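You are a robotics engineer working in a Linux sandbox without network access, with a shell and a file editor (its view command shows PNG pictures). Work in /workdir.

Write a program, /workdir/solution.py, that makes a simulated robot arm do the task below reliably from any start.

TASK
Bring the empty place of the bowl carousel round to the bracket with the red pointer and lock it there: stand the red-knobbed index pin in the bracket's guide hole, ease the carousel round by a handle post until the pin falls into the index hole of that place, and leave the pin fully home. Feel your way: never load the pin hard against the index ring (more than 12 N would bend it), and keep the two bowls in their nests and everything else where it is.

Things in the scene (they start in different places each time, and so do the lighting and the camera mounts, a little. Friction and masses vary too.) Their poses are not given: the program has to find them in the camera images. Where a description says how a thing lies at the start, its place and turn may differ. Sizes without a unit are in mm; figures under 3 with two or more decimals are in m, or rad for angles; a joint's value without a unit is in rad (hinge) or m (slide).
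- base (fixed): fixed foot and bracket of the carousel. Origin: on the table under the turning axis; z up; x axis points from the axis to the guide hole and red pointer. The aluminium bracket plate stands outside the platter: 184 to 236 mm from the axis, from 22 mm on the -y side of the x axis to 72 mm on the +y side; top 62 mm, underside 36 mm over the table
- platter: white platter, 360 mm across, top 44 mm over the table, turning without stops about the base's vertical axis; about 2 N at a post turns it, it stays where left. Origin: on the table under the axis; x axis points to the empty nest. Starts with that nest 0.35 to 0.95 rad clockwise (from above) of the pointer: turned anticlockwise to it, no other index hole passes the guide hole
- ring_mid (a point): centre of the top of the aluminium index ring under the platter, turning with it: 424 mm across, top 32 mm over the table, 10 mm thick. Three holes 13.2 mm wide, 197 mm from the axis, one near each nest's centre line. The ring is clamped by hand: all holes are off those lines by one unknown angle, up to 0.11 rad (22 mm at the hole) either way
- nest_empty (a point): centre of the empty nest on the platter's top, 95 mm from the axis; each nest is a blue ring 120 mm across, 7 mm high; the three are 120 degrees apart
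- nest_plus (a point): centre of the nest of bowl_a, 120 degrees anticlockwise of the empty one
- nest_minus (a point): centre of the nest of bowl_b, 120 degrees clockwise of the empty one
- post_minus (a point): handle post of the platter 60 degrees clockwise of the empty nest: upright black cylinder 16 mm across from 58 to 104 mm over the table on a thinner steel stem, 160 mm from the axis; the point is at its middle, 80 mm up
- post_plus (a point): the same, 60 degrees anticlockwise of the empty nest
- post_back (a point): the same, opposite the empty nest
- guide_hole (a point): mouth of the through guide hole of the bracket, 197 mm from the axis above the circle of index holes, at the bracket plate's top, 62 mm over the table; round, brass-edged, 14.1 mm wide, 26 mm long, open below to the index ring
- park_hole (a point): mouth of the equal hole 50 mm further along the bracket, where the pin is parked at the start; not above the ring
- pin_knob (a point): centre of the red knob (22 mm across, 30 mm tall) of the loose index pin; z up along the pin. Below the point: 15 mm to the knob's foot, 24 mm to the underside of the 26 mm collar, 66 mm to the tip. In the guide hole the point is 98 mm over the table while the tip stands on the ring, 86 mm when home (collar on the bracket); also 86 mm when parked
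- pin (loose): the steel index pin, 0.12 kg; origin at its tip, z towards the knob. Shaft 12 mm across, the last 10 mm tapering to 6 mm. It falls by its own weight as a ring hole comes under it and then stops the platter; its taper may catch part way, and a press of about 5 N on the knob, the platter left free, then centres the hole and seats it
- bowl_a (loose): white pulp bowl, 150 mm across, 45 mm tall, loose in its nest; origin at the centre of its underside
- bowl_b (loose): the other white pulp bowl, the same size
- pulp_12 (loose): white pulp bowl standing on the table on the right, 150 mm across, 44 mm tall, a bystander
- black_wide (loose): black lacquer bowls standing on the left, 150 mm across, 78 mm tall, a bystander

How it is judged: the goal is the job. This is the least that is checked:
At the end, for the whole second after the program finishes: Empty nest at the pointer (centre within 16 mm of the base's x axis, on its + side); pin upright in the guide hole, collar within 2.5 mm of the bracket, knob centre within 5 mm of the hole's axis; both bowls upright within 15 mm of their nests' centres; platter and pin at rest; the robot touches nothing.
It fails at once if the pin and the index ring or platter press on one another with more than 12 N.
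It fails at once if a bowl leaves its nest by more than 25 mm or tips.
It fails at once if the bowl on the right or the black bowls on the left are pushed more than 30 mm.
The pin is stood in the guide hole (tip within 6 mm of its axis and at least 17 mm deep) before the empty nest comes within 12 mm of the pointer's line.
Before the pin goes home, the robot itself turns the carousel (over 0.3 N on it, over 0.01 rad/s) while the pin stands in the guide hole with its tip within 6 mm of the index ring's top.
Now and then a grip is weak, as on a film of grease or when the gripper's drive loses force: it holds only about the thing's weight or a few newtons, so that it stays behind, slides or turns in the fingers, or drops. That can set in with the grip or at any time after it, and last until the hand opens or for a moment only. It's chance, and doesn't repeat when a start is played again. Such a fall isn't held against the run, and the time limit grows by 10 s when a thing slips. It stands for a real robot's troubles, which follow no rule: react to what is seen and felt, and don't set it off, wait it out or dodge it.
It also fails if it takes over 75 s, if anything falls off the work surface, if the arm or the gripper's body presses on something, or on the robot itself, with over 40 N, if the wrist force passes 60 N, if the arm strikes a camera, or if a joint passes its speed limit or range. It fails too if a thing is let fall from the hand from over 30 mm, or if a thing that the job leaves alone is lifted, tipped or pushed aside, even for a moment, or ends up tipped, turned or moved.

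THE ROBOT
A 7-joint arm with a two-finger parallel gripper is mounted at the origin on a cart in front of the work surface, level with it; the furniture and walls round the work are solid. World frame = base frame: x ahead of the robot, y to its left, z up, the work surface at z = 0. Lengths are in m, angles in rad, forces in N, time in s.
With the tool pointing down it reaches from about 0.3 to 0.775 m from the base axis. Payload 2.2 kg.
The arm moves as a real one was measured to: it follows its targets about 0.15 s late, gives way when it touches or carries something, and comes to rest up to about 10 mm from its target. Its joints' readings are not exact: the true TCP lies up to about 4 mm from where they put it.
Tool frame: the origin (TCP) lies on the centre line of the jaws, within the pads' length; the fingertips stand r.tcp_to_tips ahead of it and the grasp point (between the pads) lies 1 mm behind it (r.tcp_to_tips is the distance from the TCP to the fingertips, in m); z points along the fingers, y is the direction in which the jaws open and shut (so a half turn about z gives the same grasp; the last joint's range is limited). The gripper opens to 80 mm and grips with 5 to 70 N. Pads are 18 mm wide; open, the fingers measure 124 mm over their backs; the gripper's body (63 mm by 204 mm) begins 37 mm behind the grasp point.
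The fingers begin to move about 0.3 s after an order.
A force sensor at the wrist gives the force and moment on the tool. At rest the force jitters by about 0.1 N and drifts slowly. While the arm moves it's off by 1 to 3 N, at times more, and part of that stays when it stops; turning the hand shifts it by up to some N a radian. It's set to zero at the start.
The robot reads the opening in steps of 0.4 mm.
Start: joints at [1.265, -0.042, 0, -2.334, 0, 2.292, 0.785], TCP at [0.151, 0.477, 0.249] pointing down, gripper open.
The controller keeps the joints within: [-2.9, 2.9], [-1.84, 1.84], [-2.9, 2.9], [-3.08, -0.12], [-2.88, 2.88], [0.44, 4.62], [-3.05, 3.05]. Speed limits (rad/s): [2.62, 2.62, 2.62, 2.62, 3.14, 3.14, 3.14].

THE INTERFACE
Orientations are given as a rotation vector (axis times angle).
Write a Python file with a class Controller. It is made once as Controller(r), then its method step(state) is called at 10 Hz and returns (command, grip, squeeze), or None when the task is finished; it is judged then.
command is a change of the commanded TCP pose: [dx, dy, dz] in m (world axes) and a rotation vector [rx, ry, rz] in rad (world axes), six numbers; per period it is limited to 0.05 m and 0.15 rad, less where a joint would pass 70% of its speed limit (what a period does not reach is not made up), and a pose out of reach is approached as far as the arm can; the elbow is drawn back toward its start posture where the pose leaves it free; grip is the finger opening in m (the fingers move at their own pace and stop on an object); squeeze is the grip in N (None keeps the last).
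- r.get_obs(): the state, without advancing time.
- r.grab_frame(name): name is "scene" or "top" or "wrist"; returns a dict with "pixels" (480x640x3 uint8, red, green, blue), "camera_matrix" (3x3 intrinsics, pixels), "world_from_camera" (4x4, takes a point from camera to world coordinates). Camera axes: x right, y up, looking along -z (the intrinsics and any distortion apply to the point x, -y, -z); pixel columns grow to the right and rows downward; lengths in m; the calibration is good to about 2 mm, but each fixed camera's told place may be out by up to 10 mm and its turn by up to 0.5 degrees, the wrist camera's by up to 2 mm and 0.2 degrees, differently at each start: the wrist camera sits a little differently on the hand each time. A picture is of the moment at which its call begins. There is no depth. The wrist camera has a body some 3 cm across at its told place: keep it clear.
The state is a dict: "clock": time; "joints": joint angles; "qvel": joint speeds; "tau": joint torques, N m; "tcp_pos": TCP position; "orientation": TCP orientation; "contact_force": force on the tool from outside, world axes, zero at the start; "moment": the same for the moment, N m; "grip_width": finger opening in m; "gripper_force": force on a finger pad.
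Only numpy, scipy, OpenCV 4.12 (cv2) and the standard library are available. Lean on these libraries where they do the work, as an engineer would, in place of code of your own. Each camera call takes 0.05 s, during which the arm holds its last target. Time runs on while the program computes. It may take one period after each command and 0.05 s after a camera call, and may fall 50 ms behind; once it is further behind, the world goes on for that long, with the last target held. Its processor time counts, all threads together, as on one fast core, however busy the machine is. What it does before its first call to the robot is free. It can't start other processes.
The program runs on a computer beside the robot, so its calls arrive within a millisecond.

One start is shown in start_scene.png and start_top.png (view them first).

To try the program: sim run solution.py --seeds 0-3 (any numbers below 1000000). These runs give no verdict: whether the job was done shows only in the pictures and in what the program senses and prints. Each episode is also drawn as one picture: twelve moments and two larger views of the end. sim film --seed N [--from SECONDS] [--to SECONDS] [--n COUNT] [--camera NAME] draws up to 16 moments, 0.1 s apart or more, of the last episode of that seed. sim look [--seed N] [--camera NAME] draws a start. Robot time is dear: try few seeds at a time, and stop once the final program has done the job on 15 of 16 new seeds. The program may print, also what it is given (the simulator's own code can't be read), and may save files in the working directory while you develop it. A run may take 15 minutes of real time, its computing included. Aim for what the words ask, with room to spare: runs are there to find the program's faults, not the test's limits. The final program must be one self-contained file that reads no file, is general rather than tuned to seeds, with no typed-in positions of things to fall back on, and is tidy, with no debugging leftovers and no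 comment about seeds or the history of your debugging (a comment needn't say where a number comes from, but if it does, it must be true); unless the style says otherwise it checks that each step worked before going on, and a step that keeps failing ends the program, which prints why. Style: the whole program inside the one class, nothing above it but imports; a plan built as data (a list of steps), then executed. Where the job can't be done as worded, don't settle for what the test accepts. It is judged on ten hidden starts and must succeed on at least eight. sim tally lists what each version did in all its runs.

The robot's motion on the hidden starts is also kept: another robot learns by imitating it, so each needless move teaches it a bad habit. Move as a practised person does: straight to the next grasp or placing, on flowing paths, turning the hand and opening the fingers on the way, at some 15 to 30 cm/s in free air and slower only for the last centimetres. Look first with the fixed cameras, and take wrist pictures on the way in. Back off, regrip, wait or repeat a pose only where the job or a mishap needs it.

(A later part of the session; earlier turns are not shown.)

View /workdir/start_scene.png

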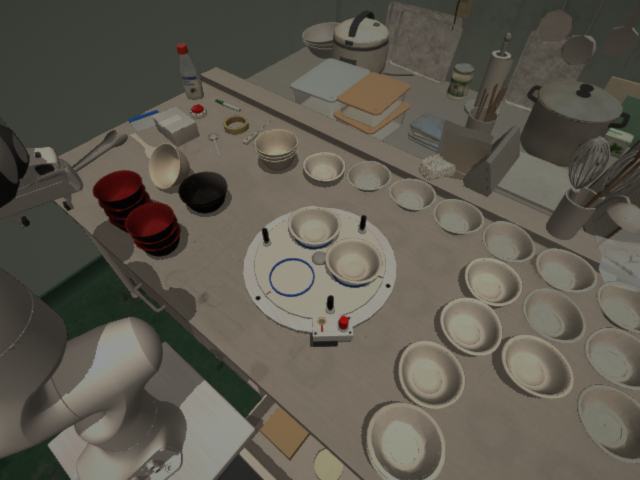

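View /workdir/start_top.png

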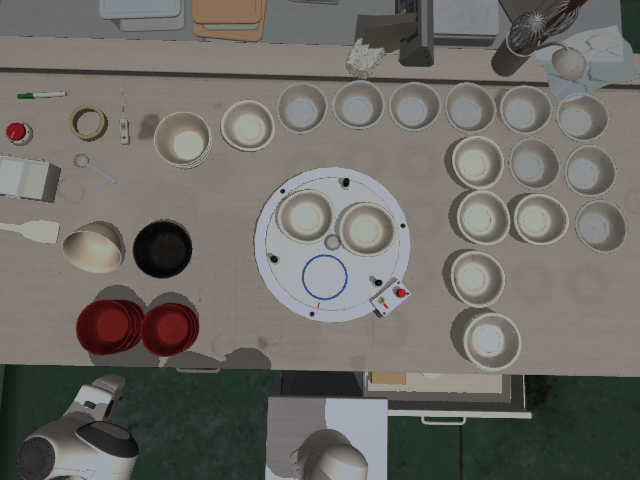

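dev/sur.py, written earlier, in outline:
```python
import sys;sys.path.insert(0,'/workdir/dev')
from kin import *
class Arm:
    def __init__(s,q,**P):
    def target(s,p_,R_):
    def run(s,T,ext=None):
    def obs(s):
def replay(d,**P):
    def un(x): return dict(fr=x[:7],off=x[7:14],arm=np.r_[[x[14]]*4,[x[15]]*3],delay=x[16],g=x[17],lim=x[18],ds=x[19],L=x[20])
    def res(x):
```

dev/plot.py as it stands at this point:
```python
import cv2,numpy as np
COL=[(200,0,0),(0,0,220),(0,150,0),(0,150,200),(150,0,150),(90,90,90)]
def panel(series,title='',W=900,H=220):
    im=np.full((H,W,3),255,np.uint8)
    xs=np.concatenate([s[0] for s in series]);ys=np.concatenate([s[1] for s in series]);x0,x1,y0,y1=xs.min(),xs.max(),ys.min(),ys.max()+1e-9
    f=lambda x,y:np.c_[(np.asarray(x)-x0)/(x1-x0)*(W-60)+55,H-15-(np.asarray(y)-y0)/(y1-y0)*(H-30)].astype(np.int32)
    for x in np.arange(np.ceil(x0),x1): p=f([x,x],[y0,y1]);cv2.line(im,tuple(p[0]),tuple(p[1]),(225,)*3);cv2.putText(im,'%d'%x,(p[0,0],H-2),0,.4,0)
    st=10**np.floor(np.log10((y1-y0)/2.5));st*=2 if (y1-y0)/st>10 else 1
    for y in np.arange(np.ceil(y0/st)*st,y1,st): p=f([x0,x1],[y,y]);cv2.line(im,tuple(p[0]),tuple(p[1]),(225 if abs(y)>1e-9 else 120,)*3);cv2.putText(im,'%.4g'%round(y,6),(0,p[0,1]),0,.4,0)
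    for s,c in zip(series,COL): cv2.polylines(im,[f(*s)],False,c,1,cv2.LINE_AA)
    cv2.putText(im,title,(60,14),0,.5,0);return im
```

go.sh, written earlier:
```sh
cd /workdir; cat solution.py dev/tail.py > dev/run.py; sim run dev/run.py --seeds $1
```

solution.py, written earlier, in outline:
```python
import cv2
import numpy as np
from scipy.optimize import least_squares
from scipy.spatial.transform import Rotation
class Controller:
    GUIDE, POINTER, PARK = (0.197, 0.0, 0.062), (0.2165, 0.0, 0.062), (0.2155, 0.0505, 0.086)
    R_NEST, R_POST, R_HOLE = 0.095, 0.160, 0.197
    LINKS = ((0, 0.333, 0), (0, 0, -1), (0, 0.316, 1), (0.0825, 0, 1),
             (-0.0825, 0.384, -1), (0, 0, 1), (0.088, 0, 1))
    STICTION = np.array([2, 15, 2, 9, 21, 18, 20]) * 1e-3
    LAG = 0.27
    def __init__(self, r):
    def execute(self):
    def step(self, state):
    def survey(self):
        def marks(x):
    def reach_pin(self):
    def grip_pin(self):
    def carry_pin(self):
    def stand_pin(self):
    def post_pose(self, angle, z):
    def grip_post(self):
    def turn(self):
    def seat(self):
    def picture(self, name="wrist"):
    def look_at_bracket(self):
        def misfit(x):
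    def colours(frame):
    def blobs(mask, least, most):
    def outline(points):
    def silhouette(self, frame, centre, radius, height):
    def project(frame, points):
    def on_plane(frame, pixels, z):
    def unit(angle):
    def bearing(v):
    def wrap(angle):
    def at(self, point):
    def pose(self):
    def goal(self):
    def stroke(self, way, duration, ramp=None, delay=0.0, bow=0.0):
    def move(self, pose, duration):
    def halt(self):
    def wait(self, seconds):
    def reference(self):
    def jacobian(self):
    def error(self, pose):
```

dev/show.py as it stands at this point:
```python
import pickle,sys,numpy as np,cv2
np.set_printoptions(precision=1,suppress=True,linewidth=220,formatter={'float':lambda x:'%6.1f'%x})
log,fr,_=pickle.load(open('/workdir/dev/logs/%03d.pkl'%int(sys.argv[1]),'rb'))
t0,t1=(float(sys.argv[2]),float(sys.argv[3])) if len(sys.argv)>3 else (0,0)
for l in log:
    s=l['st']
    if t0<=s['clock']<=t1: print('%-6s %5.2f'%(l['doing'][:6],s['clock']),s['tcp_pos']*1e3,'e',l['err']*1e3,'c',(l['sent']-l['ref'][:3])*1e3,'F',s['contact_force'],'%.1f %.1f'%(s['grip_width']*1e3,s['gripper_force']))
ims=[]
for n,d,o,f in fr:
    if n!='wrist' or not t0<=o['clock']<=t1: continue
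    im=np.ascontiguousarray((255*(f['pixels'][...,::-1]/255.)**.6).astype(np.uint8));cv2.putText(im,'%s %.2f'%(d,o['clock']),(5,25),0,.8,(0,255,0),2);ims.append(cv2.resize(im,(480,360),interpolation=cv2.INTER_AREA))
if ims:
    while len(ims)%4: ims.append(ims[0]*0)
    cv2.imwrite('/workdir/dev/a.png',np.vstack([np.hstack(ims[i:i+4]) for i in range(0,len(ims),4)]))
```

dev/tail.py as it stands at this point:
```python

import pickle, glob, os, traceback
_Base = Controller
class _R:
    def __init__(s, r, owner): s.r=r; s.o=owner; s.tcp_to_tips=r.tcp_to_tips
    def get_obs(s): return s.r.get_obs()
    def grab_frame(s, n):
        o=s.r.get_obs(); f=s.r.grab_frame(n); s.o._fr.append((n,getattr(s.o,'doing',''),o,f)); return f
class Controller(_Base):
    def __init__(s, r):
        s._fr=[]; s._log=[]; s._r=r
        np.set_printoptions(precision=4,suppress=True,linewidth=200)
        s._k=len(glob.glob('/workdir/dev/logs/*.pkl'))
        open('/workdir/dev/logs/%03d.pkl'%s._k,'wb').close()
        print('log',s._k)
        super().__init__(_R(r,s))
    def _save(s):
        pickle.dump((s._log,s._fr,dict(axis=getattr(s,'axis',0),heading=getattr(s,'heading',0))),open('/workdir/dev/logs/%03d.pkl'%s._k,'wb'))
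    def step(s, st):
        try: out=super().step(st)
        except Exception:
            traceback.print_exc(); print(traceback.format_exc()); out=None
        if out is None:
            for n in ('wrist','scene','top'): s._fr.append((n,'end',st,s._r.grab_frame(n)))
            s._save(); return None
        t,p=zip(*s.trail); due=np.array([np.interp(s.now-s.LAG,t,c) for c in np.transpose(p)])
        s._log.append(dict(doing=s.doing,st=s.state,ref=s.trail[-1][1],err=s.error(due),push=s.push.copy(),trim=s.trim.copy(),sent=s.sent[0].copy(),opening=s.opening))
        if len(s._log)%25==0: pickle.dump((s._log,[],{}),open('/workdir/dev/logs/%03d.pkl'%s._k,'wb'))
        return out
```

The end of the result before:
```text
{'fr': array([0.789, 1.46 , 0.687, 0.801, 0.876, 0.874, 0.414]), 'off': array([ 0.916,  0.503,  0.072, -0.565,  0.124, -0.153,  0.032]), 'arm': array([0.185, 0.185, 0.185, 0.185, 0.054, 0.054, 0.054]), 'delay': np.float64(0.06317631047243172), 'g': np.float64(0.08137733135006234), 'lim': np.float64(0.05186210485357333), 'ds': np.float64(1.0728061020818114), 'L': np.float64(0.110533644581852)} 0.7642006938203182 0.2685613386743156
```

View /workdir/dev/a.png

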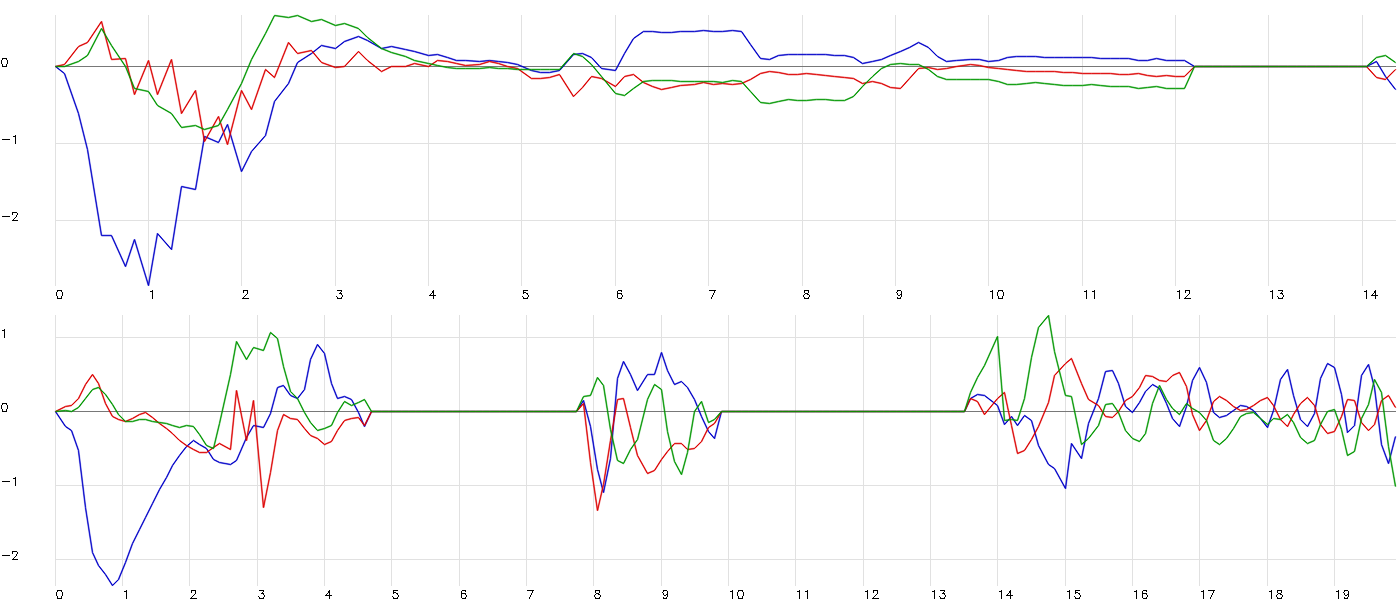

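```bash
cd /workdir; cat > dev/tune.py <<'E'
import sys,pickle;sys.path.insert(0,'/workdir/dev')
from sur import *
from plot import *
from multiprocessing import Pool
PF=pickle.load(open('/workdir/dev/P.pkl','rb'))
FR=np.array([.85,1.45,.75,.78,.85,.87,.39])
def prof(u,ramp):
    u=np.clip(u,0,1);v=min(u,1-u);d=(v-ramp/2 if v>ramp else v/2-ramp/(2*np.pi)*np.sin(np.pi*v/ramp))/(1-ramp);return d if u<.5 else 1-d
def un(a):return np.array([np.cos(a),np.sin(a),0])
def scenario(k):
    g=np.random.default_rng(k);C=np.array([g.uniform(.52,.62),g.uniform(-.06,.15),0]);th=g.uniform(-2.55,-1.85)
    K=C+.2155*un(th)+.0505*un(th+np.pi/2);G=C+.197*un(th);yaw=th+np.pi-.35
    p0=np.array([.1502,.4756,.2483,1.265]);way=np.r_[K[:2],.136,yaw]-p0;T=np.linalg.norm(way[:2])/.28+.6
    b=(p0+np.r_[K,0])[:2];b=np.r_[.07*b/np.linalg.norm(b),0,0]
    a=th+g.uniform(.1,.7);Pp=C+.16*un(a);T2=.5+np.linalg.norm(Pp-G)/.25
    S=[(way*[1,1,0,1],0,T,.6/T,b),(way*[0,0,1,0],T-1.5,1.6,.5,0),([0,0,-.054,0],T-.05,.9,.5,0),([0,0,.049,0],T+1.4,.7,.5,0),(np.r_[G-K,0],T+2.0,.7,.5,0),([0,0,-.035,0],T+2.75,1.1,.5,0),
       ([0,0,.038,0],T+4.3,.5,.5,0),(np.r_[Pp-G,a+np.pi-yaw],T+4.65,T2,.5,0),([0,0,-.042,0],T+4.5+T2,.7,.5,0)]
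    P=dict(PF);P['fr']=PF['fr']*g.uniform(.85,1.15,7)*g.uniform(.9,1.1);P['off']=PF['off']*g.uniform(0,1)+g.normal(0,1,7)*[.1,.4,.1,.3,.08,.08,.02];P['delay']+=g.uniform(-.015,.015)
    return p0,S,T,T2,P,[T-.75,T-.5,T-.25,T+1.35,T+1.95,T+2.6]
def run(x,k,full=False):
    c,lead,v0,ke,ki,kp,lag,kn,al,vg,kv=x
    p0,S,T,T2,P,pics=scenario(k);a=Arm([1.2649,-.0426,0,-2.3374,0,2.2922,.7854],**P)
    trail=[(-1,p0),(0,p0)];trim=np.zeros(6);s=np.zeros(7);out=[]
    while a.t<T+5.9+T2:
        if pics and a.t>pics[0]: pics.pop(0);a.run(.05)
        t=a.t;o=a.obs();J=fk(o['joints'])[2];Jp=np.linalg.pinv(J)
        pose=p0+sum(np.array(w)*(d:=prof((t-t0)/D,r))+bow*4*d*(1-d) for w,t0,D,r,bow in S)
        trail=trail[-8:]+[(t+1e-6,pose)];tt,pp=zip(*trail);pp=np.transpose(pp);past=lambda d:np.array([np.interp(t-d,tt,c_) for c_ in pp])
        due=past(lag);e=np.r_[due[:3]-o['tcp_pos'],(R.from_euler('ZX',[due[3],np.pi])*R.from_rotvec(o['orientation']).inv()).as_rotvec()]
        v=(past(max(lead,0))-past(max(lead,0)+.1))/.1;v=np.r_[v[:3],0,0,v[3]];N=np.eye(7)-Jp@J
        qd=Jp@(v+ke*e)+kn*N[:,2]*np.clip(-.8*o['joints'][2],-.5,.5)
        s+=min(al,1)*(np.clip(qd/v0,-1,1)-s)
        Jt=fk(o['joints'],.107)[2][:3];K=np.diag(KQ)+750*Jt.T@Jt+15*J[3:].T@J[3:]
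        gate=1/(1+(np.linalg.norm(v[:3])/vg)**2)
        trim=np.clip(trim+ki*gate*e,-np.repeat([.005,.015],3),np.repeat([.005,.015],3))
        ex=J@np.linalg.solve(K,c*FR*s)+trim+kp*e
        a.target(pose[:3]+ex[:3],R.from_rotvec(ex[3:])*R.from_euler('ZX',[pose[3],np.pi]));a.run(.1)
        out.append(np.r_[t-T,e,ex])
    out=np.array(out)
    if full:return out
    t=out[:,0];e=out[:,1:7]*1e3;tip=e[:,:2]+np.c_[-e[:,4],e[:,3]]*.07;inr=lambda a,b:(t>a)&(t<b)
    m=lambda z:np.mean(z**2)
    return (2*m(e[inr(1.1,1.5),:3])+.5*m(e[inr(.3,1.1),:2])+m(e[inr(1.5,2.3),:2])+m(e[inr(2.3,3),2])+4*m(tip[inr(3.1,3.7)])+2*m(e[inr(3.7,4.3),:3])+.4*m(e[t>4.3,:2])+m(e[t>5.4+T2,:3])+.02*m(e[t>1,3:5])
       +.15*m(np.diff(out[t>0,7:10]*1e3,axis=0)))
def cost(x):return np.mean([run(x,k) for k in range(8)])
if __name__=='__main__':
    np.set_printoptions(precision=3,suppress=True,linewidth=200)
    x=np.array([.9,.05,.015,1.,.1,.2,.23,1,.8,.1,1]);print(cost(x),cost(x*[0,1,1,1,2,1,1,1,1,1,1]));mu=np.log(x);sd=np.array([.15,.7,.6,.7,.6,.7,.1,.3,.25,.6,0]);g=np.random.default_rng(0)
    with Pool(4) as pool:
        for it in range(12):
            Z=mu+sd*g.normal(size=(32,len(x)));f=np.array(pool.map(cost,np.exp(Z)));b=Z[np.argsort(f)[:8]];sd=.6*sd+.4*np.sqrt(((b-mu)**2).mean(0));mu=b.mean(0);print(np.sort(f)[[0,7]],np.exp(mu),flush=True)
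    x=np.exp(mu);np.save('dev/x.npy',x)
    cv2.imwrite('dev/a.png',np.vstack([np.hstack([panel([(o[o[:,0]>-.3,0],o[o[:,0]>-.3,j]*1e3) for j in js]) for js in ((1,2,3),(7,8,9))]) for o in [run(x,k,True) for k in range(10,15)]]))
E
time OMP_NUM_THREADS=1 OPENBLAS_NUM_THREADS=1 python3 dev/tune.py
```

View /workdir/dev/a.png

```text
27.829231244185998 93.81280252971783
[18.286 21.247] [0.913 0.037 0.015 0.682 0.073 0.11  0.255 0.98  0.771 0.056 1.   ]
[14.514 18.857] [0.988 0.044 0.013 0.699 0.09  0.071 0.269 0.917 0.854 0.033 1.   ]
[13.702 16.841] [1.007 0.035 0.014 0.561 0.087 0.084 0.28  0.816 0.863 0.025 1.   ]
[12.311 15.49 ] [1.044 0.023 0.016 0.841 0.107 0.1   0.274 0.738 0.963 0.018 1.   ]
[12.108 14.978] [1.077 0.016 0.014 0.829 0.098 0.139 0.289 0.753 0.813 0.016 1.   ]
[11.658 14.216] [1.053 0.008 0.016 1.104 0.118 0.137 0.286 0.873 0.817 0.01  1.   ]
[11.898 13.015] [1.058 0.007 0.015 1.824 0.111 0.11  0.283 0.874 0.918 0.007 1.   ]
[11.077 12.582] [1.05  0.005 0.015 2.409 0.112 0.123 0.285 1.039 0.924 0.007 1.   ]
[10.863 11.726] [1.089 0.004 0.014 2.169 0.105 0.216 0.285 1.114 1.133 0.008 1.   ]
[10.556 11.673] [1.091 0.003 0.014 2.385 0.11  0.22  0.285 1.179 1.255 0.007 1.   ]
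[10.611 11.194] [1.113 0.002 0.012 2.789 0.107 0.311 0.289 1.247 1.231 0.006 1.   ]
[10.661 11.13 ] [1.121 0.003 0.013 2.548 0.094 0.385 0.29  1.287 1.356 0.005 1.   ]

real	2m21.299s
user	9m0.076s
sys	0m0.167s
```

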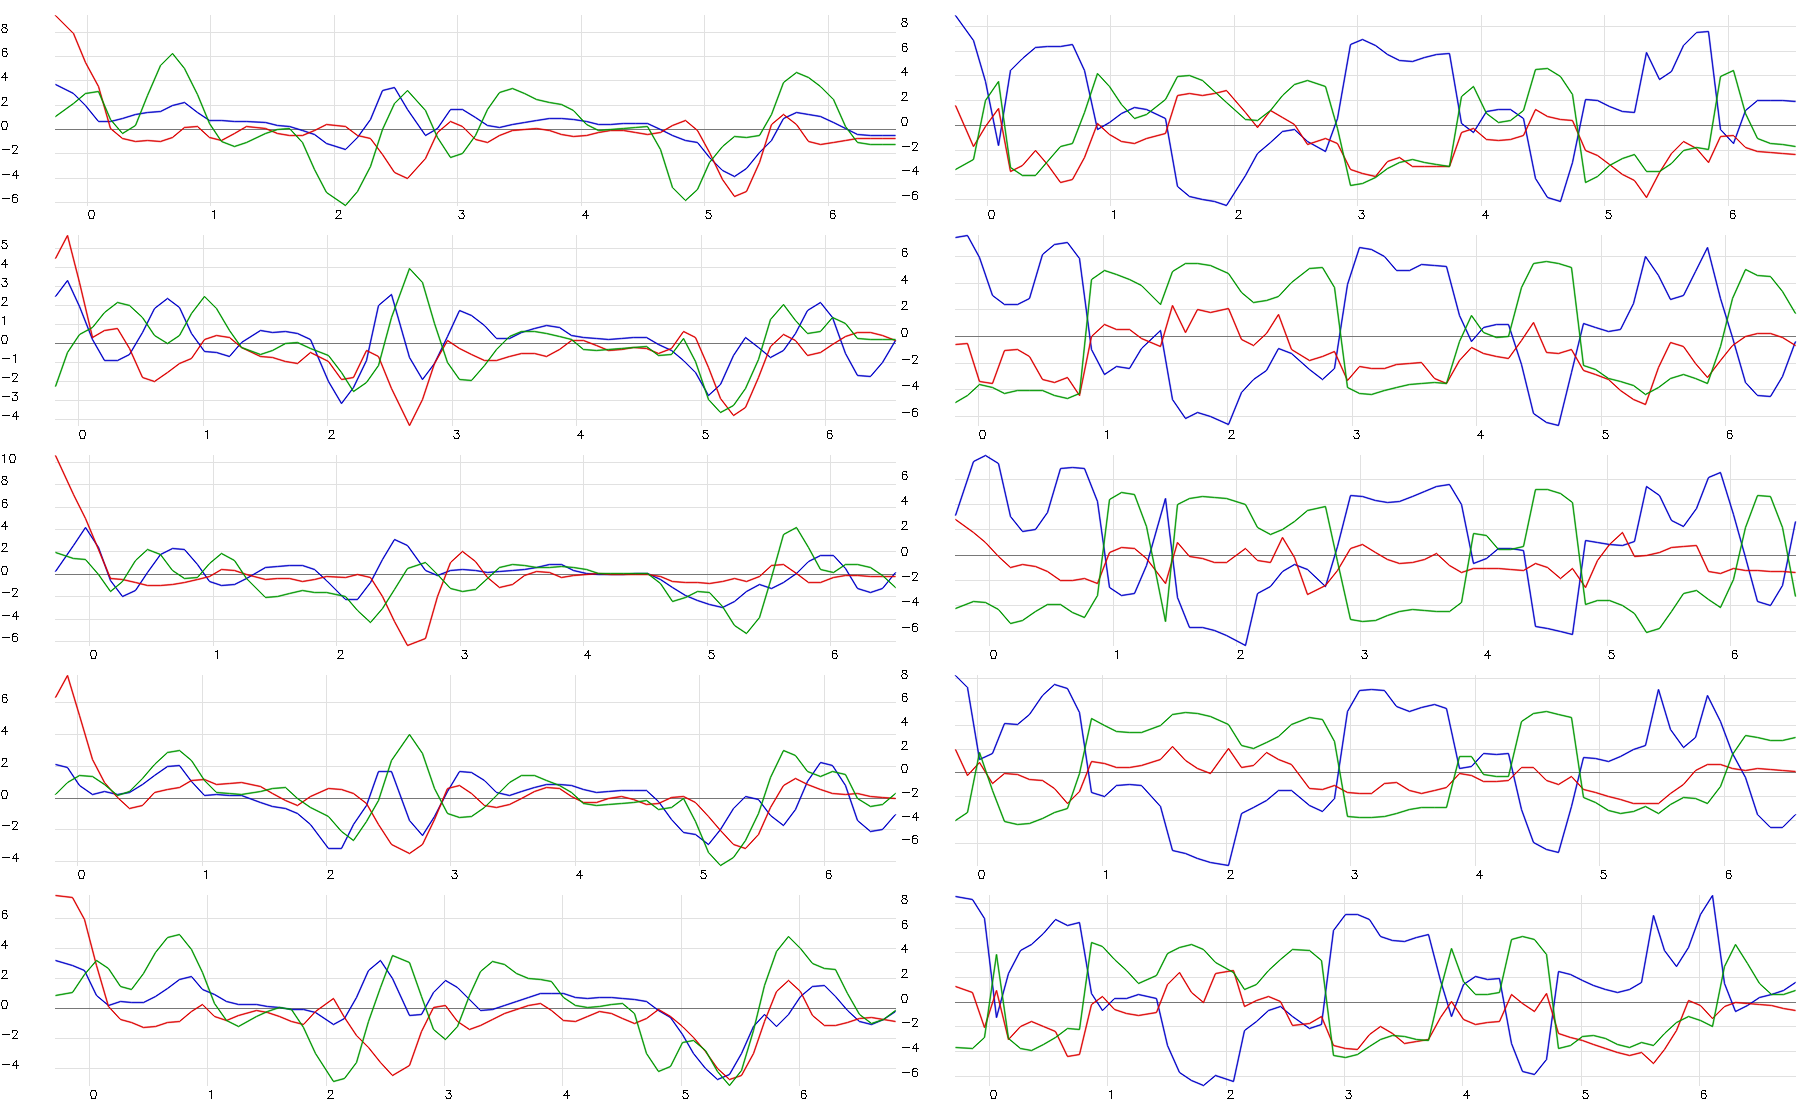

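```bash
cd /workdir; cat > dev/cal2.py <<'E'
import pickle,sys;sys.path.insert(0,'dev');sys.path.insert(0,'.')
from solution import *
np.set_printoptions(precision=2,suppress=True,linewidth=200)
c=Controller.__new__(Controller)
log,fr,E=pickle.load(open('dev/logs/000.pkl','rb'));c.axis,c.heading=E['axis'],E['heading']
for n,d,o,f in fr:
    if n!='wrist':continue
    red,blue,brass,gray=c.colours(f);out={}
    for k,p,m in (('g',c.GUIDE,(brass>.25)&(red<.4)),('p',(.215,.05,.062),(brass>.25)&(red<.4)),('t',c.POINTER,red>.4)):
        w=c.project(f,c.at(p))[0];B=[(px) for px in c.blobs(m,60,2500) if np.linalg.norm(px.mean(0)-w)<20]
        if B:
            P=c.on_plane(f,B[0],c.at(p)[2])[:,:2];cc,a=c.outline(P*1e3);out[k]=(cc,np.sqrt(a/np.pi),a)
    s='%s %.2f '%(d,o['clock'])+' '.join('%s %s r%.1f'%(k,v[0],v[1]) for k,v in out.items())
    if len(out)==3:
        u=out['t'][0]-out['g'][0];v=out['p'][0]-out['g'][0];s+=' | %.2f %.2f ang %.4f th %.4f'%(np.linalg.norm(u),np.linalg.norm(v),c.wrap(c.bearing(v)-c.bearing(u)),c.bearing(u))
    print(s)
print(np.hypot(18,50),np.arctan2(50,18))
E
python3 dev/cal2.py; cat > dev/t2.py <<'E'
from tune import *
X=[[1.05,0,.015,2,0,.25,.27,1.1,1,1,1],[1.1,0,.013,2.5,0,.35,.28,1.2,1,1,1],[1.0,0,.015,2,0,.25,.27,1.,1,1,1],[1.05,0,.02,2,0,0,.27,1.,1,1,1],[1.05,0,.015,3,0,.25,.26,1.,1,1,1],[1.05,0,.015,2,0.1,.25,.27,1.,1,.01,1],[1.05,0,.015,2,0,.25,.25,1.,1,1,1],[1.05,0,.015,2,0,.25,.27,1.,.8,1,1]]
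with Pool(4) as p:
    for x,c in zip(X,p.map(cost,X)):print(x,c)
E
cd dev; OMP_NUM_THREADS=1 python3 t2.py
```

```text
reach 2.55 g [ 405.99 -169.64] r10.7 t [ 389.93 -181.06] r4.8
reach 2.80 g [ 405.56 -169.68] r10.7 t [ 389.67 -181.19] r4.8
reach 3.05 g [ 405.16 -169.31] r10.9 t [ 389.07 -180.86] r4.7
grip 4.80 g [ 403.82 -169.03] r11.2 t [ 387.58 -180.72] r5.3
carry 5.55 g [ 404.35 -168.98] r11.0 p [ 419.89 -220.61] r10.6 t [ 388.18 -180.58] r5.1 | 19.90 53.92 ang 1.2407 th -2.5191
carry 6.00 g [ 404.59 -168.98] r11.0 p [ 420.2  -221.24] r10.5 t [ 388.39 -180.65] r5.0 | 19.97 54.54 ang 1.2370 th -2.5175
carry 6.55 g [ 405.87 -169.47] r10.6 p [ 420.02 -221.52] r11.0
stand 7.20 g [ 405.63 -169.53] r10.6 p [ 419.93 -221.44] r11.0 t [ 392.19 -180.87] r2.1 | 17.59 53.85 ang 1.1384 th -2.4404
post 8.75 g [ 404.28 -170.33] r10.9 p [ 419.12 -222.12] r10.9 t [ 390.92 -179.9 ] r3.5 | 16.44 53.88 ang 1.2282 th -2.5198
seat 14.70 g [ 402.94 -171.92] r11.1 p [ 417.83 -223.98] r11.0 t [ 390.46 -181.41] r3.3 | 15.67 54.15 ang 1.1990 th -2.4912
seat 14.95 g [ 404.14 -171.27] r11.0 p [ 418.98 -223.18] r10.9 t [ 388.06 -182.86] r4.9 | 19.82 53.99 ang 1.2248 th -2.5172
seat 15.20 g [ 405.09 -170.64] r10.9 p [ 419.86 -222.46] r10.9 t [ 388.96 -182.22] r4.9 | 19.86 53.88 ang 1.2257 th -2.5189
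seat 15.45 g [ 405.21 -170.54] r10.9 p [ 419.96 -222.27] r10.9 t [ 389.2 -182. ] r4.9 | 19.69 53.79 ang 1.2272 th -2.5203
seat 20.00 g [ 405.22 -170.64] r10.9 p [ 420.13 -222.4 ] r10.9 t [ 389.09 -182.26] r4.9 | 19.88 53.86 ang 1.2271 th -2.5173
end 20.00 g [ 405.25 -170.66] r10.9 p [ 420.11 -222.48] r10.9 t [ 389.18 -182.25] r5.0 | 19.82 53.91 ang 1.2254 th -2.5169
53.14132102234569 1.2252407462131845
[1.05, 0, 0.015, 2, 0, 0.25, 0.27, 1.1, 1, 1, 1] 16.221778476507954
[1.1, 0, 0.013, 2.5, 0, 0.35, 0.28, 1.2, 1, 1, 1] 13.165704737912815
[1.0, 0, 0.015, 2, 0, 0.25, 0.27, 1.0, 1, 1, 1] 17.909989859836138
[1.05, 0, 0.02, 2, 0, 0, 0.27, 1.0, 1, 1, 1] 21.684649106449115
[1.05, 0, 0.015, 3, 0, 0.25, 0.26, 1.0, 1, 1, 1] 16.23919593328201
[1.05, 0, 0.015, 2, 0.1, 0.25, 0.27, 1.0, 1, 0.01, 1] 12.44117811619557
[1.05, 0, 0.015, 2, 0, 0.25, 0.25, 1.0, 1, 1, 1] 18.099237023140205
[1.05, 0, 0.015, 2, 0, 0.25, 0.27, 1.0, 0.8, 1, 1] 17.218492728292105
```

```bash
cd /workdir; cat > solution.py <<'E'
import cv2
import numpy as np
from scipy.optimize import least_squares
from scipy.spatial.transform import Rotation


class Controller:
    """Stands the index pin in the guide hole and turns the carousel until the pin locks it.

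    The hand always points down, so a pose is (x, y, z, yaw). Each step of the plan is a
    generator that yields once per control period and raises Mishap if its check fails.
    """

    class Mishap(Exception):
        """A step did not do what it should."""

    # Places on the bracket, in the frame of the carousel's base.
    GUIDE = np.array([0.197, 0.0, 0.062])
    PARK = np.array([0.215, 0.050, 0.062])
    POINTER = np.array([0.2165, 0.0, 0.062])
    # Distances from the turning axis.
    R_NEST, R_POST, R_HOLE = 0.095, 0.160, 0.197
    # The pin: knob size, centre of its red outline over the bracket when home, shaft under the collar.
    KNOB_RADIUS, KNOB_HEIGHT, KNOB_RISE, SHAFT = 0.011, 0.030, 0.0225, 0.042
    # Heights over the table.
    RING_TOP, KNOB_TOP, PIN_GRIP_Z, POST_GRIP_Z, CLEAR_Z = 0.032, 0.101, 0.082, 0.092, 0.134

    # Arm model: links as (a, d, twist in quarter turns), joint stiffness, joint friction, lag.
    LINKS = ((0, 0.333, 0), (0, 0, -1), (0, 0.316, 1), (0.0825, 0, 1),
             (-0.0825, 0.384, -1), (0, 0, 1), (0.088, 0, 1))
    STIFFNESS = np.array([40.0, 30.0, 50.0, 25.0, 35.0, 25.0, 10.0])
    FRICTION = np.array([0.93, 1.6, 0.82, 0.86, 0.93, 0.95, 0.43])
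    LAG = 0.28

    MAX_TRIES = 5

    def __init__(self, r):
        self.r = r
        self.sense(r.get_obs())
        self.rest, self.strokes = self.pose(), []
        self.trail = [(self.now - 0.1, self.pose())]
        self.sent = (self.pose()[:3], self.hand())
        self.opening, self.squeeze = 0.08, 15.0
        self.sightings = []
        self.pin_stands = False
        self.misses = 0

        def pin_to_move():
            return not self.pin_stands

        def always():
            return True

        # (name, action, when it is needed, where to resume if it fails)
        self.plan = [
            ("survey", self.survey, always, "survey"),
            ("reach the pin", self.reach_pin, always, "reach the pin"),
            ("grip the pin", self.grip_pin, pin_to_move, "reach the pin"),
            ("carry the pin", self.carry_pin, pin_to_move, "grip the pin"),
            ("stand the pin", self.stand_pin, pin_to_move, "stand the pin"),
            ("reach the post", self.reach_post, always, "reach the pin"),
            ("grip the post", self.grip_post, always, "grip the post"),
            ("turn the carousel", self.turn, always, "grip the post"),
            ("seat the pin", self.seat_pin, always, "grip the post"),
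        ]
        self.script = self.execute()

    def step(self, state):
        self.sense(state)
        try:
            next(self.script)
        except StopIteration:
            return None
        return self.servo(), self.opening, self.squeeze

    def execute(self):
        names = [entry[0] for entry in self.plan]
        failures = dict.fromkeys(names, 0)
        index = 0
        while index < len(self.plan):
            self.doing, action, needed, resume = self.plan[index]
            index += 1
            try:
                if needed():
                    yield from action()
            except self.Mishap as why:
                failures[self.doing] += 1
                print(f"{self.now:.1f} s, {self.doing}: {why}")
                if failures[self.doing] == self.MAX_TRIES:
                    print(f"Stopping: '{self.doing}' keeps failing: {why}")
                    return
                index = names.index(resume)
                yield
        print(f"{self.now:.1f} s: the carousel is locked and the pin is home")

    # ---------------------------------------------------------------- the steps

    def survey(self):
        """Fit the carousel to the nest, knob, posts and index holes in the top picture."""
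        frame = self.picture("top")
        red, blue, _, grey = self.colours(frame)
        nests = []
        for pixels in self.blobs(blue > 0.28, 80, 1500):
            xy = self.on_plane(frame, pixels, 0.05)[:, :2]
            fit = least_squares(lambda c: np.linalg.norm(xy - c, axis=1) - 0.058, xy.mean(0))
            if np.std(fit.fun) < 0.004 and np.linalg.norm(fit.x - xy.mean(0)) < 0.03:
                nests.append((len(pixels), fit.x))
        self.check(nests, "no empty nest in the top picture")
        nest = max(nests, key=lambda n: n[0])[1]
        knobs = [self.on_plane(frame, pixels.mean(0), 0.087)[0, :2] for pixels in self.blobs(red > 0.3, 30, 150)]
        knob = self.nearest(knobs, nest, 0.24)
        self.check(knob is not None, "no red knob in the top picture")

        span, reach = np.linalg.norm(knob - nest), np.hypot(*self.PARK[:2])
        corner = np.arccos(np.clip((self.R_NEST ** 2 + span ** 2 - reach ** 2) / (2 * self.R_NEST * span), -1, 1))
        inward = self.bearing(knob - nest) + corner
        ground = cv2.morphologyEx(grey, cv2.MORPH_CLOSE, cv2.getStructuringElement(cv2.MORPH_ELLIPSE, (13, 13)))
        spots = np.array([pixels.mean(0) for pixels in self.blobs(grey < 0.6 * ground, 7, 120)]).reshape(-1, 2)
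        self.check(len(spots) >= 6, "too few posts and holes in the top picture")

        def marks(x):
            """Pixels of the posts and holes for x = (axis x, axis y, nest bearing, ring offset, scale)."""
            return self.project(frame, [np.r_[x[:2], z] + x[4] * radius * self.unit(x[2] + turn + k * 2 * np.pi / 3)
                                        for radius, turn, z in ((self.R_POST, np.pi / 3, 0.083),
                                                                (self.R_HOLE, x[3], self.RING_TOP))
                                        for k in range(3)])

        def misfit(x, seen):
            off_nest = x[:2] + x[4] * self.R_NEST * self.unit(x[2])[:2] - nest
            return np.r_[(marks(x) - seen).ravel(), 800 * off_nest, 100 * (x[4] - 1)]

        x = np.r_[nest + self.R_NEST * self.unit(inward)[:2], inward + np.pi, 0.0, 1.0]
        for softness in (3.0, 1.0):
            seen = spots[np.linalg.norm(marks(x)[:, None] - spots, axis=2).argmin(1)]
            x = least_squares(misfit, x, args=(seen,), loss="cauchy", f_scale=softness).x
        found = np.linalg.norm(marks(x) - seen, axis=1) < 2.5
        self.check(found[:3].any() and found[3:].any() and found.sum() >= 3, "the carousel does not fit the top picture")

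        self.axis = np.r_[x[:2], 0.0]
        self.heading = self.bearing(knob - x[:2]) - self.bearing(self.PARK)
        self.nest_angle = self.wrap(x[2] - self.heading)
        self.lock_angle = -x[3]
        print("DBG survey", self.axis, self.heading, self.nest_angle, self.lock_angle, found)
        yield from ()

    def reach_pin(self):
        """Fly over the parked pin, correcting the aim from wrist pictures on the way in."""
        def hover():
            along = self.bearing(self.at(self.PARK) - self.at(self.GUIDE))
            return np.r_[self.at(self.PARK)[:2], self.axis[2] + self.CLEAR_Z, self.near_yaw(along + np.pi / 2)]

        self.opening = 0.046
        way = hover() - self.goal()
        distance = np.linalg.norm(way[:2])
        duration = distance / 0.28 + 0.6
        outward = np.r_[0.09 * distance * self.unit(self.bearing(self.goal() + hover())), 0.0]
        self.stroke(way * [1, 1, 0, 1], duration, ramp=0.6, bow=outward)
        self.stroke(way * [0, 0, 1, 0], min(duration, 1.6), delay=max(duration - 1.5, 0))
        yield from self.wait(duration - 0.5)
        for _ in range(3):
            frame = self.picture()
            seen = self.locate_bracket(frame)
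            self.move(hover(), 0.4)
            yield
        self.check(seen, "the bracket is not in the wrist picture")
        self.pin_stands = self.sees_pin(frame, self.GUIDE, self.SHAFT + self.RING_TOP - self.GUIDE[2])
        self.check(self.pin_stands or self.sees_pin(frame, self.PARK, 0.0), "the pin is in neither hole")

    def grip_pin(self):
        """Close low on the knob, which leaves it the most room to slide, and note how it sits."""
        self.squeeze = 15.0
        self.move(np.r_[self.at(self.PARK)[:2], self.axis[2] + self.PIN_GRIP_Z, self.goal()[3]], 0.8)
        yield from self.wait(0.7)
        yield from self.close_on(2 * self.KNOB_RADIUS, "the knob")
        frame = self.picture()
        self.locate_bracket(frame, with_knob=False)
        self.tip = self.hand().inv().apply(self.at(self.PARK) - [0, 0, self.SHAFT] - self.state["tcp_pos"])
        knob = self.knob_in_hand(frame)
        self.check(knob is not None, "no knob between the fingers")
        self.tip[1], self.foot = knob
        self.slip = 0.0
        print("DBG grip", self.tip, self.foot, self.axis, self.heading)

    def carry_pin(self):
        """Lift the pin just clear and take it across, so low that a slip only sets it on the bracket."""
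        start = self.goal()
        self.move(self.tip_to(self.PARK, 0.008), 0.7)
        yield from self.wait(0.6)
        self.watch_pin()
        if self.slip < 0.003:
            self.move(self.tip_to(self.GUIDE, 0.008), 0.7)
            arrival = self.now + 0.7
            while self.now < arrival:
                yield
                self.watch_pin()
                by_park = np.linalg.norm((self.tip_point() - self.at(self.PARK))[:2]) < 0.015
                if by_park and self.slip > 0.003 and self.tip_height() < -0.002:
                    break
            else:
                return
        self.halt()
        self.move(np.r_[start[:2], start[2] + min(self.slip, 0.035), start[3]], 0.5)
        yield from self.wait(0.4)
        yield from self.open_to(0.046)
        raise self.Mishap("the pin slipped in the fingers")

    def stand_pin(self):
        """Lower the pin into the guide hole, feeling for the bracket, and set it on the ring."""
        search = 0.004 * np.array([(0, 0, 0), (1, 0, 0), (-1, 0, 0), (0, 1, 0), (0, -1, 0)])[self.misses % 5]
        aim = self.GUIDE + search
        depth = self.GUIDE[2] - self.RING_TOP
        if self.misses:
            self.move(self.tip_to(aim, 0.004), 0.4)
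            yield from self.wait(0.6)
        free = self.force()[2]
        duration = 1.2
        self.move(self.tip_to(aim, 0.001 - depth), duration)
        arrival = self.now + duration + 0.1
        while self.now < arrival and self.force()[2] - free < 3.5:
            yield
            if self.force()[2] - free < 3.5 and self.watch_pin():
                self.squeeze = 6.0 if self.tip_height() < -0.004 else self.squeeze
                lowest = self.tip_to(aim, 0.001 - depth)[2]
                if lowest > self.goal()[2] + 0.001:
                    self.stroke([0, 0, lowest - self.goal()[2], 0], max(arrival - self.now - 0.2, 0.1))
            if self.tip_height() < 0.003 - depth:
                break
        pressed = self.force()[2] - free >= 3.5
        if pressed or self.slip > 0.02:
            self.halt(self.pose() + [0, 0, 0.001, 0])
        print("DBG stand", self.tip_height(), self.slip, pressed)
        if self.tip_height() > -0.017:
            self.misses += 1
            raise self.Mishap("the pin did not enter the guide hole")
        yield from self.open_to(0.040)

    def reach_post(self):
        """Rise off the pin, check that it stands, and swing over to the nearest post."""
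        self.stroke([0, 0, self.axis[2] + self.CLEAR_Z - self.goal()[2], 0], 0.5)
        yield from self.wait(0.3)
        over = self.post_pose(self.nest_angle, self.CLEAR_Z)
        duration = max(0.5 + np.linalg.norm(over[:2] - self.goal()[:2]) / 0.3, 0.3 + abs(over[3] - self.goal()[3]) / 1.2)
        arrival = self.now + duration
        self.move(over, duration)
        yield from self.wait(0.3)
        self.pin_stands = self.sees_pin(self.picture(), self.GUIDE, self.SHAFT + self.RING_TOP - self.GUIDE[2])
        self.check(self.pin_stands, "the pin is not standing in the guide hole")
        yield from self.wait(arrival - 0.25 - self.now)

    def grip_post(self):
        self.opening, self.squeeze = 0.040, 12.0
        over = self.post_pose(self.nest_angle, self.CLEAR_Z)
        if np.linalg.norm(over[:2] - self.goal()[:2]) > 0.005:
            yield from self.travel(over)
        self.move(self.post_pose(self.nest_angle, self.POST_GRIP_Z), 0.65)
        yield from self.wait(0.55)
        yield from self.close_on(0.016, "the post")

    def turn(self):
        """Turn briskly to just short of the index hole, then creep until the pin stops the platter."""
        def platter():
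            return self.wrap(self.bearing(self.state["tcp_pos"] - self.axis) - self.heading - np.pi / 3)

        creep, margin = 0.08, 0.045
        angle, rate, then = platter(), 0.0, self.now - 0.1
        self.halt(self.post_pose(angle, self.POST_GRIP_Z))
        loads, before, stopped = [], angle, False
        while not stopped and platter() < self.lock_angle + 0.07 and angle < self.lock_angle + 0.14:
            rate = min(rate + 0.15, 0.8, np.sqrt(creep ** 2 + 2.0 * max(self.lock_angle - margin - angle - 0.1 * rate, 0)))
            angle, then = angle + rate * (self.now - then), self.now
            self.rest = self.post_pose(angle, self.POST_GRIP_Z)
            yield
            load = -self.force() @ self.unit(self.heading + platter() + 5 * np.pi / 6)
            print("DBG turn %.2f ref %.1f real %.1f f %.2f" % (self.now, (angle - self.lock_angle) * 160, (platter() - self.lock_angle) * 160, load))
            stalled, before = platter() - before < 0.05 * creep, platter()
            if platter() > self.lock_angle - 2 * margin:
                stopped = stalled and len(loads) >= 3 and load > np.median(loads) + 2.0
                loads.append(load)
            stopped = stopped or load > 8.0
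        self.nest_angle = platter()
        self.halt(self.post_pose(self.nest_angle, self.POST_GRIP_Z))
        yield from self.open_to(0.036)

    def seat_pin(self):
        self.stroke([0, 0, self.axis[2] + 0.15 - self.goal()[2], 0], 0.6)
        yield from self.wait(0.3)
        self.move(np.r_[self.at(self.GUIDE)[:2], self.goal()[2], self.goal()[3] - 0.4], 1.2)
        yield from self.wait(0.4)
        self.picture("scene"); self.picture("top")
        yield
        for _ in range(6):
            self.picture()
            yield
        self.opening = 0.0
        self.move(np.r_[self.goal()[:2], self.axis[2] + 0.125, self.goal()[3]], 0.6)
        yield from self.wait(0.7)
        free = self.force()[2]
        n = 0
        for _ in range(40):
            f = self.force()[2] - free
            print("DBG press %.2f z %.1f f %.2f" % (self.now, (self.state["tcp_pos"][2] - self.axis[2] - 0.109) * 1e3, f))
            self.rest[2] -= 0.001 if f < 1.5 else 0.00013 * (5 - f)
            n += f > 4.2
            if n == 3: break
            yield
        self.stroke([0, 0, 0.04, 0], 0.5)
        yield from self.wait(0.8)

    # ---------------------------------------------------------------- parts of steps

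    def check(self, condition, complaint):
        if not condition:
            raise self.Mishap(complaint)

    def close_on(self, width, thing):
        self.opening = 0.0
        deadline = self.now + 1.2
        while self.now < deadline and self.state["gripper_force"] < 0.5 * self.squeeze:
            yield
        if abs(self.state["grip_width"] - width) > 0.003:
            yield from self.open_to(0.046)
            raise self.Mishap(f"the fingers did not close on {thing}")

    def open_to(self, width):
        self.opening = width
        loose, deadline = min(self.state["grip_width"] + 0.002, width - 0.002), self.now + 1.0
        while self.now < deadline and self.state["grip_width"] < loose:
            yield

    def travel(self, pose):
        """Rise to the pose's height, then cross to it."""
        if pose[2] > self.goal()[2] + 0.005:
            self.stroke([0, 0, pose[2] - self.goal()[2], 0], 0.5)
            yield from self.wait(0.35)
        duration = 0.5 + np.linalg.norm(pose[:3] - self.goal()[:3]) / 0.3
        self.move(pose, duration)
        yield from self.wait(duration - 0.2)

    def post_pose(self, nest_angle, height):
        """Hand on the post anticlockwise of the empty nest, with the jaws along its path."""
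        bearing = self.heading + nest_angle + np.pi / 3
        return np.r_[self.axis + self.R_POST * self.unit(bearing) + [0, 0, height], self.near_yaw(bearing + np.pi)]

    def tip_point(self):
        return self.state["tcp_pos"] + self.hand().apply(self.tip + [0, 0, self.slip])

    def tip_height(self):
        """Height of the held pin's tip over the bracket."""
        return self.tip_point()[2] - self.at(self.GUIDE)[2]

    def tip_to(self, place, height):
        """The pose that puts the held pin's tip at a height over a place on the bracket."""
        yaw = self.goal()[3]
        slip = self.slip if height < 0 else 0.0
        return np.r_[self.at(place) + [0, 0, height] - self.downward(yaw).apply(self.tip + [0, 0, slip]), yaw]

    def watch_pin(self):
        """Measure how far the pin has slid down in the fingers; False if its knob is out of sight."""
        knob = self.knob_in_hand(self.picture())
        if knob is not None:
            self.slip = knob[1] - self.foot
        print("DBG watch %.2f" % self.now, knob, self.slip, self.tip_height(), (self.tip_point() - self.at(self.GUIDE))[:2])
        return knob is not None

    # ---------------------------------------------------------------- seeing

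    def picture(self, camera="wrist"):
        """A frame, together with the hand's pose at the moment it was taken."""
        state = self.r.get_obs()
        frame = dict(self.r.grab_frame(camera), tcp=state["tcp_pos"], hand=Rotation.from_rotvec(state["orientation"]))
        self.sense(self.r.get_obs())
        return frame

    def locate_bracket(self, frame, with_knob=True):
        """Refine the base's place and heading from the brass edge, the pointer and the parked knob."""
        red, _, brass, _ = self.colours(frame)
        rings = [self.outline(pixels)[0] for pixels in self.blobs((brass > 0.25) & (red < 0.4), 100, 2500)]
        reds = [self.outline(pixels)[0] for pixels in self.blobs(red > 0.4, 60, 12000)]
        knob = self.PARK + [0, 0, self.KNOB_RISE]
        marks = [(self.GUIDE, (0.002, 0.0), rings), (self.POINTER, (0.002, 0.0), reds)]
        if with_knob:
            marks.append((knob, (self.KNOB_RADIUS, self.KNOB_HEIGHT), reds))

        def matches(shift):
            found = [(frame, place, size, self.nearest(spots, self.silhouette(frame, self.at(place) + shift, *size)[0], 8))
                     for place, size, spots in marks]
            return [sighting for sighting in found if sighting[3] is not None]

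        shifts = [self.on_plane(frame, spot, self.at(place)[2])[0] - self.at(place)
                  for place, _, spots in marks for spot in spots]
        best = max((matches(shift) for shift in shifts if np.linalg.norm(shift) < 0.035), key=len, default=[])
        if len(best) < 2:
            return False
        self.sightings = self.sightings[-9:] + best
        heading = self.heading

        def misfit(x):
            self.axis, self.heading = x[:3], x[3]
            errors = [self.silhouette(f, self.at(place), *size)[0] - seen for f, place, size, seen in self.sightings]
            return np.r_[np.concatenate(errors), x[2] / 0.004, (x[3] - heading) / 0.02]

        fit = least_squares(misfit, np.r_[self.axis, heading], method="lm")
        misfit(fit.x)
        print("DBG look %.2f" % self.now, len(best), self.at(self.GUIDE), self.heading, np.abs(fit.fun).max())
        return True

    def sees_pin(self, frame, hole, lift):
        """Whether the knob shows where a pin stands in the hole with its collar this far up."""
        spot, area = self.silhouette(frame, self.at(hole) + [0, 0, self.KNOB_RISE + lift],
                                     self.KNOB_RADIUS, self.KNOB_HEIGHT)
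        knobs = [pixels.mean(0) for pixels in self.blobs(self.colours(frame)[0] > 0.4, 0.4 * area, 1.5 * area)]
        print("DBG sees", spot, area, knobs)
        return self.nearest(knobs, spot, 0.45 * np.sqrt(area)) is not None

    def knob_in_hand(self, frame):
        """Side offset of the knob and depth of its foot in the tool frame, or None if it is not there."""
        knobs = self.blobs(self.colours(frame)[0] > 0.4, 1500, 40000)
        if not knobs:
            return None
        camera = frame["hand"].inv().apply(frame["world_from_camera"][:3, 3] - frame["tcp"])
        rays = frame["hand"].inv().apply(self.rays(frame, max(knobs, key=len)))
        ahead = camera[0] - self.tip[0]
        edge = np.quantile(np.arctan2(rays[:, 1], -rays[:, 0]), 0.995)
        side = camera[1] + ahead * np.tan(edge) - self.KNOB_RADIUS / np.cos(edge)
        near_face = np.hypot(ahead, side - camera[1]) - self.KNOB_RADIUS
        foot = camera[2] + near_face * np.quantile(rays[:, 2] / np.hypot(rays[:, 0], rays[:, 1]), 0.995)
        return side, foot

    @staticmethod
    def colours(frame):
        """Redness, blueness and yellowness as ratios, which shadows hardly change, and brightness."""
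        r, g, b = cv2.split(frame["pixels"].astype(np.float32))
        return (r - np.maximum(g, b)) / (r + 15), (b - r) / (b + 20), (g - b) / (g + 10), (r + g + b) / 3

    @staticmethod
    def blobs(mask, least, most):
        _, labels, stats, _ = cv2.connectedComponentsWithStats(mask.astype(np.uint8))
        kept = [i for i in np.flatnonzero((stats[:, 4] >= least) & (stats[:, 4] <= most)) if i]
        return [np.argwhere(labels[y:y + h, x:x + w] == i)[:, ::-1] + [x, y]
                for i, (x, y, w, h, _) in zip(kept, stats[kept])]

    @staticmethod
    def outline(points):
        """Centre and area of the convex hull, in double precision so that fits can differentiate it."""
        hull = points[cv2.convexHull(np.float32(points), returnPoints=False).ravel()].astype(float)
        after = np.roll(hull, -1, axis=0)
        cross = hull[:, 0] * after[:, 1] - hull[:, 1] * after[:, 0]
        return cross @ (hull + after) / (3 * cross.sum() + 1e-12), abs(cross.sum()) / 2

    def silhouette(self, frame, centre, radius, height):
        """Centre and area of an upright cylinder in the picture."""
        rim = centre + radius * self.unit(np.arange(16) * np.pi / 8).T
        return self.outline(self.project(frame, np.vstack([rim - [0, 0, height / 2], rim + [0, 0, height / 2]])))

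    @staticmethod
    def project(frame, points):
        pose = frame["world_from_camera"]
        pixels = ((np.atleast_2d(points) - pose[:3, 3]) @ pose[:3, :3] * [1, -1, -1]) @ frame["camera_matrix"].T
        return pixels[:, :2] / pixels[:, 2:]

    @staticmethod
    def rays(frame, pixels):
        pixels = np.atleast_2d(pixels)
        local = np.c_[pixels, np.ones(len(pixels))] @ np.linalg.inv(frame["camera_matrix"]).T
        return local * [1, -1, -1] @ frame["world_from_camera"][:3, :3].T

    def on_plane(self, frame, pixels, z):
        eye, rays = frame["world_from_camera"][:3, 3], self.rays(frame, pixels)
        return eye + rays * (z - eye[2]) / rays[:, 2:]

    # ---------------------------------------------------------------- geometry

    @staticmethod
    def unit(angle):
        return np.array([np.cos(angle), np.sin(angle), 0 * angle])

    @staticmethod
    def bearing(vector):
        return np.arctan2(vector[1], vector[0])

    @staticmethod
    def wrap(angle):
        return (angle + np.pi) % (2 * np.pi) - np.pi

    @staticmethod
    def downward(yaw):
        return Rotation.from_euler("ZX", [yaw, np.pi])

    @staticmethod
    def nearest(points, to, within):
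        close = [point for point in points if np.linalg.norm(point - to) < within]
        return min(close, key=lambda point: np.linalg.norm(point - to), default=None)

    def near_yaw(self, yaw):
        return self.goal()[3] + self.wrap(yaw - self.goal()[3])

    def at(self, place):
        """World position of a place given in the base's frame."""
        c, s = np.cos(self.heading), np.sin(self.heading)
        return self.axis + [c * place[0] - s * place[1], s * place[0] + c * place[1], place[2]]

    # ---------------------------------------------------------------- moving

    def sense(self, state):
        self.state, self.now = state, state["clock"]

    def hand(self):
        return Rotation.from_rotvec(self.state["orientation"])

    def pose(self):
        return np.r_[self.state["tcp_pos"], self.bearing(self.hand().apply([1, 0, 0]))]

    def force(self):
        return np.asarray(self.state["contact_force"])

    def goal(self):
        """Where the hand ends up once all strokes have run."""
        return self.rest + sum(stroke[0] for stroke in self.strokes)

    def stroke(self, way, duration, ramp=np.inf, delay=0.0, bow=0.0):
        """Add a smooth displacement. Strokes that overlap in time blend into one flowing path."""
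        self.strokes.append((np.array(way, float), self.now + delay - 0.05, duration, min(ramp / duration, 0.5), bow))

    def move(self, pose, duration):
        self.stroke(pose - self.goal(), duration)

    def halt(self, pose=None):
        """Drop the running strokes and hold the given pose, or the present target."""
        pose = self.target() if pose is None else np.r_[pose[:3], self.near_yaw(pose[3])]
        self.rest, self.strokes = pose, []

    def wait(self, seconds):
        end = self.now + seconds - 0.01
        while self.now < end:
            yield

    def target(self):
        pose = self.rest.copy()
        for way, start, duration, ramp, bow in self.strokes:
            share = np.clip((self.now - start) / duration, 0, 1)
            edge = min(share, 1 - share)
            done = edge - ramp / 2 if edge > ramp else edge / 2 - ramp / (2 * np.pi) * np.sin(np.pi * edge / ramp)
            done = done / (1 - ramp) if share < 0.5 else 1 - done / (1 - ramp)
            pose += way * done + bow * 4 * done * (1 - done)
        return pose

    def error(self, pose):
        return np.r_[pose[:3] - self.state["tcp_pos"], (self.downward(pose[3]) * self.hand().inv()).as_rotvec()]

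    def arm_model(self):
        """Jacobian at the TCP, and joint stiffness including the springs that act at the flange."""
        frame, origin, axes, origins = np.eye(3), np.zeros(3), [], []
        for (a, d, twist), angle in zip(self.LINKS, self.state["joints"]):
            origin = origin + a * frame[:, 0]
            frame = frame @ Rotation.from_euler("XZ", [twist * np.pi / 2, angle]).as_matrix()
            origin = origin + d * frame[:, 2]
            axes.append(frame[:, 2])
            origins.append(origin)
        axes, origins = np.array(axes), np.array(origins)
        flange = np.cross(axes, origin + 0.107 * axes[-1] - origins)
        jacobian = np.c_[np.cross(axes, self.state["tcp_pos"] - origins), axes].T
        return jacobian, np.diag(self.STIFFNESS) + 750 * flange @ flange.T + 15 * axes @ axes.T

    def servo(self):
        """Command the target plus the offset that carries each joint through its friction."""
        pose = self.target()
        self.trail = self.trail[-8:] + [(self.now, pose)]
        times, poses = zip(*self.trail)
        previous, due = np.transpose([np.interp(self.now - np.array([0.1, self.LAG]), times, axis)
                                      for axis in np.transpose(poses)])
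        velocity, error = np.insert((pose - previous) / 0.1, 3, [0, 0]), self.error(due)
        jacobian, stiffness = self.arm_model()
        inverse = np.linalg.pinv(jacobian)
        elbow_drift = (np.eye(7) - inverse @ jacobian)[:, 2] * np.clip(-self.state["joints"][2], -0.6, 0.6)
        sliding = np.clip((inverse @ (velocity + 2.5 * error) + elbow_drift) / 0.013, -1, 1)
        offset = jacobian @ np.linalg.solve(stiffness, self.FRICTION * sliding) + 0.3 * error

        shift = pose[:3] + offset[:3] - self.sent[0]
        spin = (Rotation.from_rotvec(offset[3:]) * self.downward(pose[3]) * self.sent[1].inv()).as_rotvec()
        shift *= 0.049 / max(np.linalg.norm(shift), 0.049)
        spin *= 0.149 / max(np.linalg.norm(spin), 0.149)
        self.sent = (self.sent[0] + shift, Rotation.from_rotvec(spin) * self.sent[1])
        return np.r_[shift, spin]
E
sed -i 's/push=s.push.copy(),trim=s.trim.copy(),/sentR=s.sent[1].as_rotvec(),/' dev/tail.py
bash dev/go.sh 0; python3 dev/show.py 1 2.5 99
```

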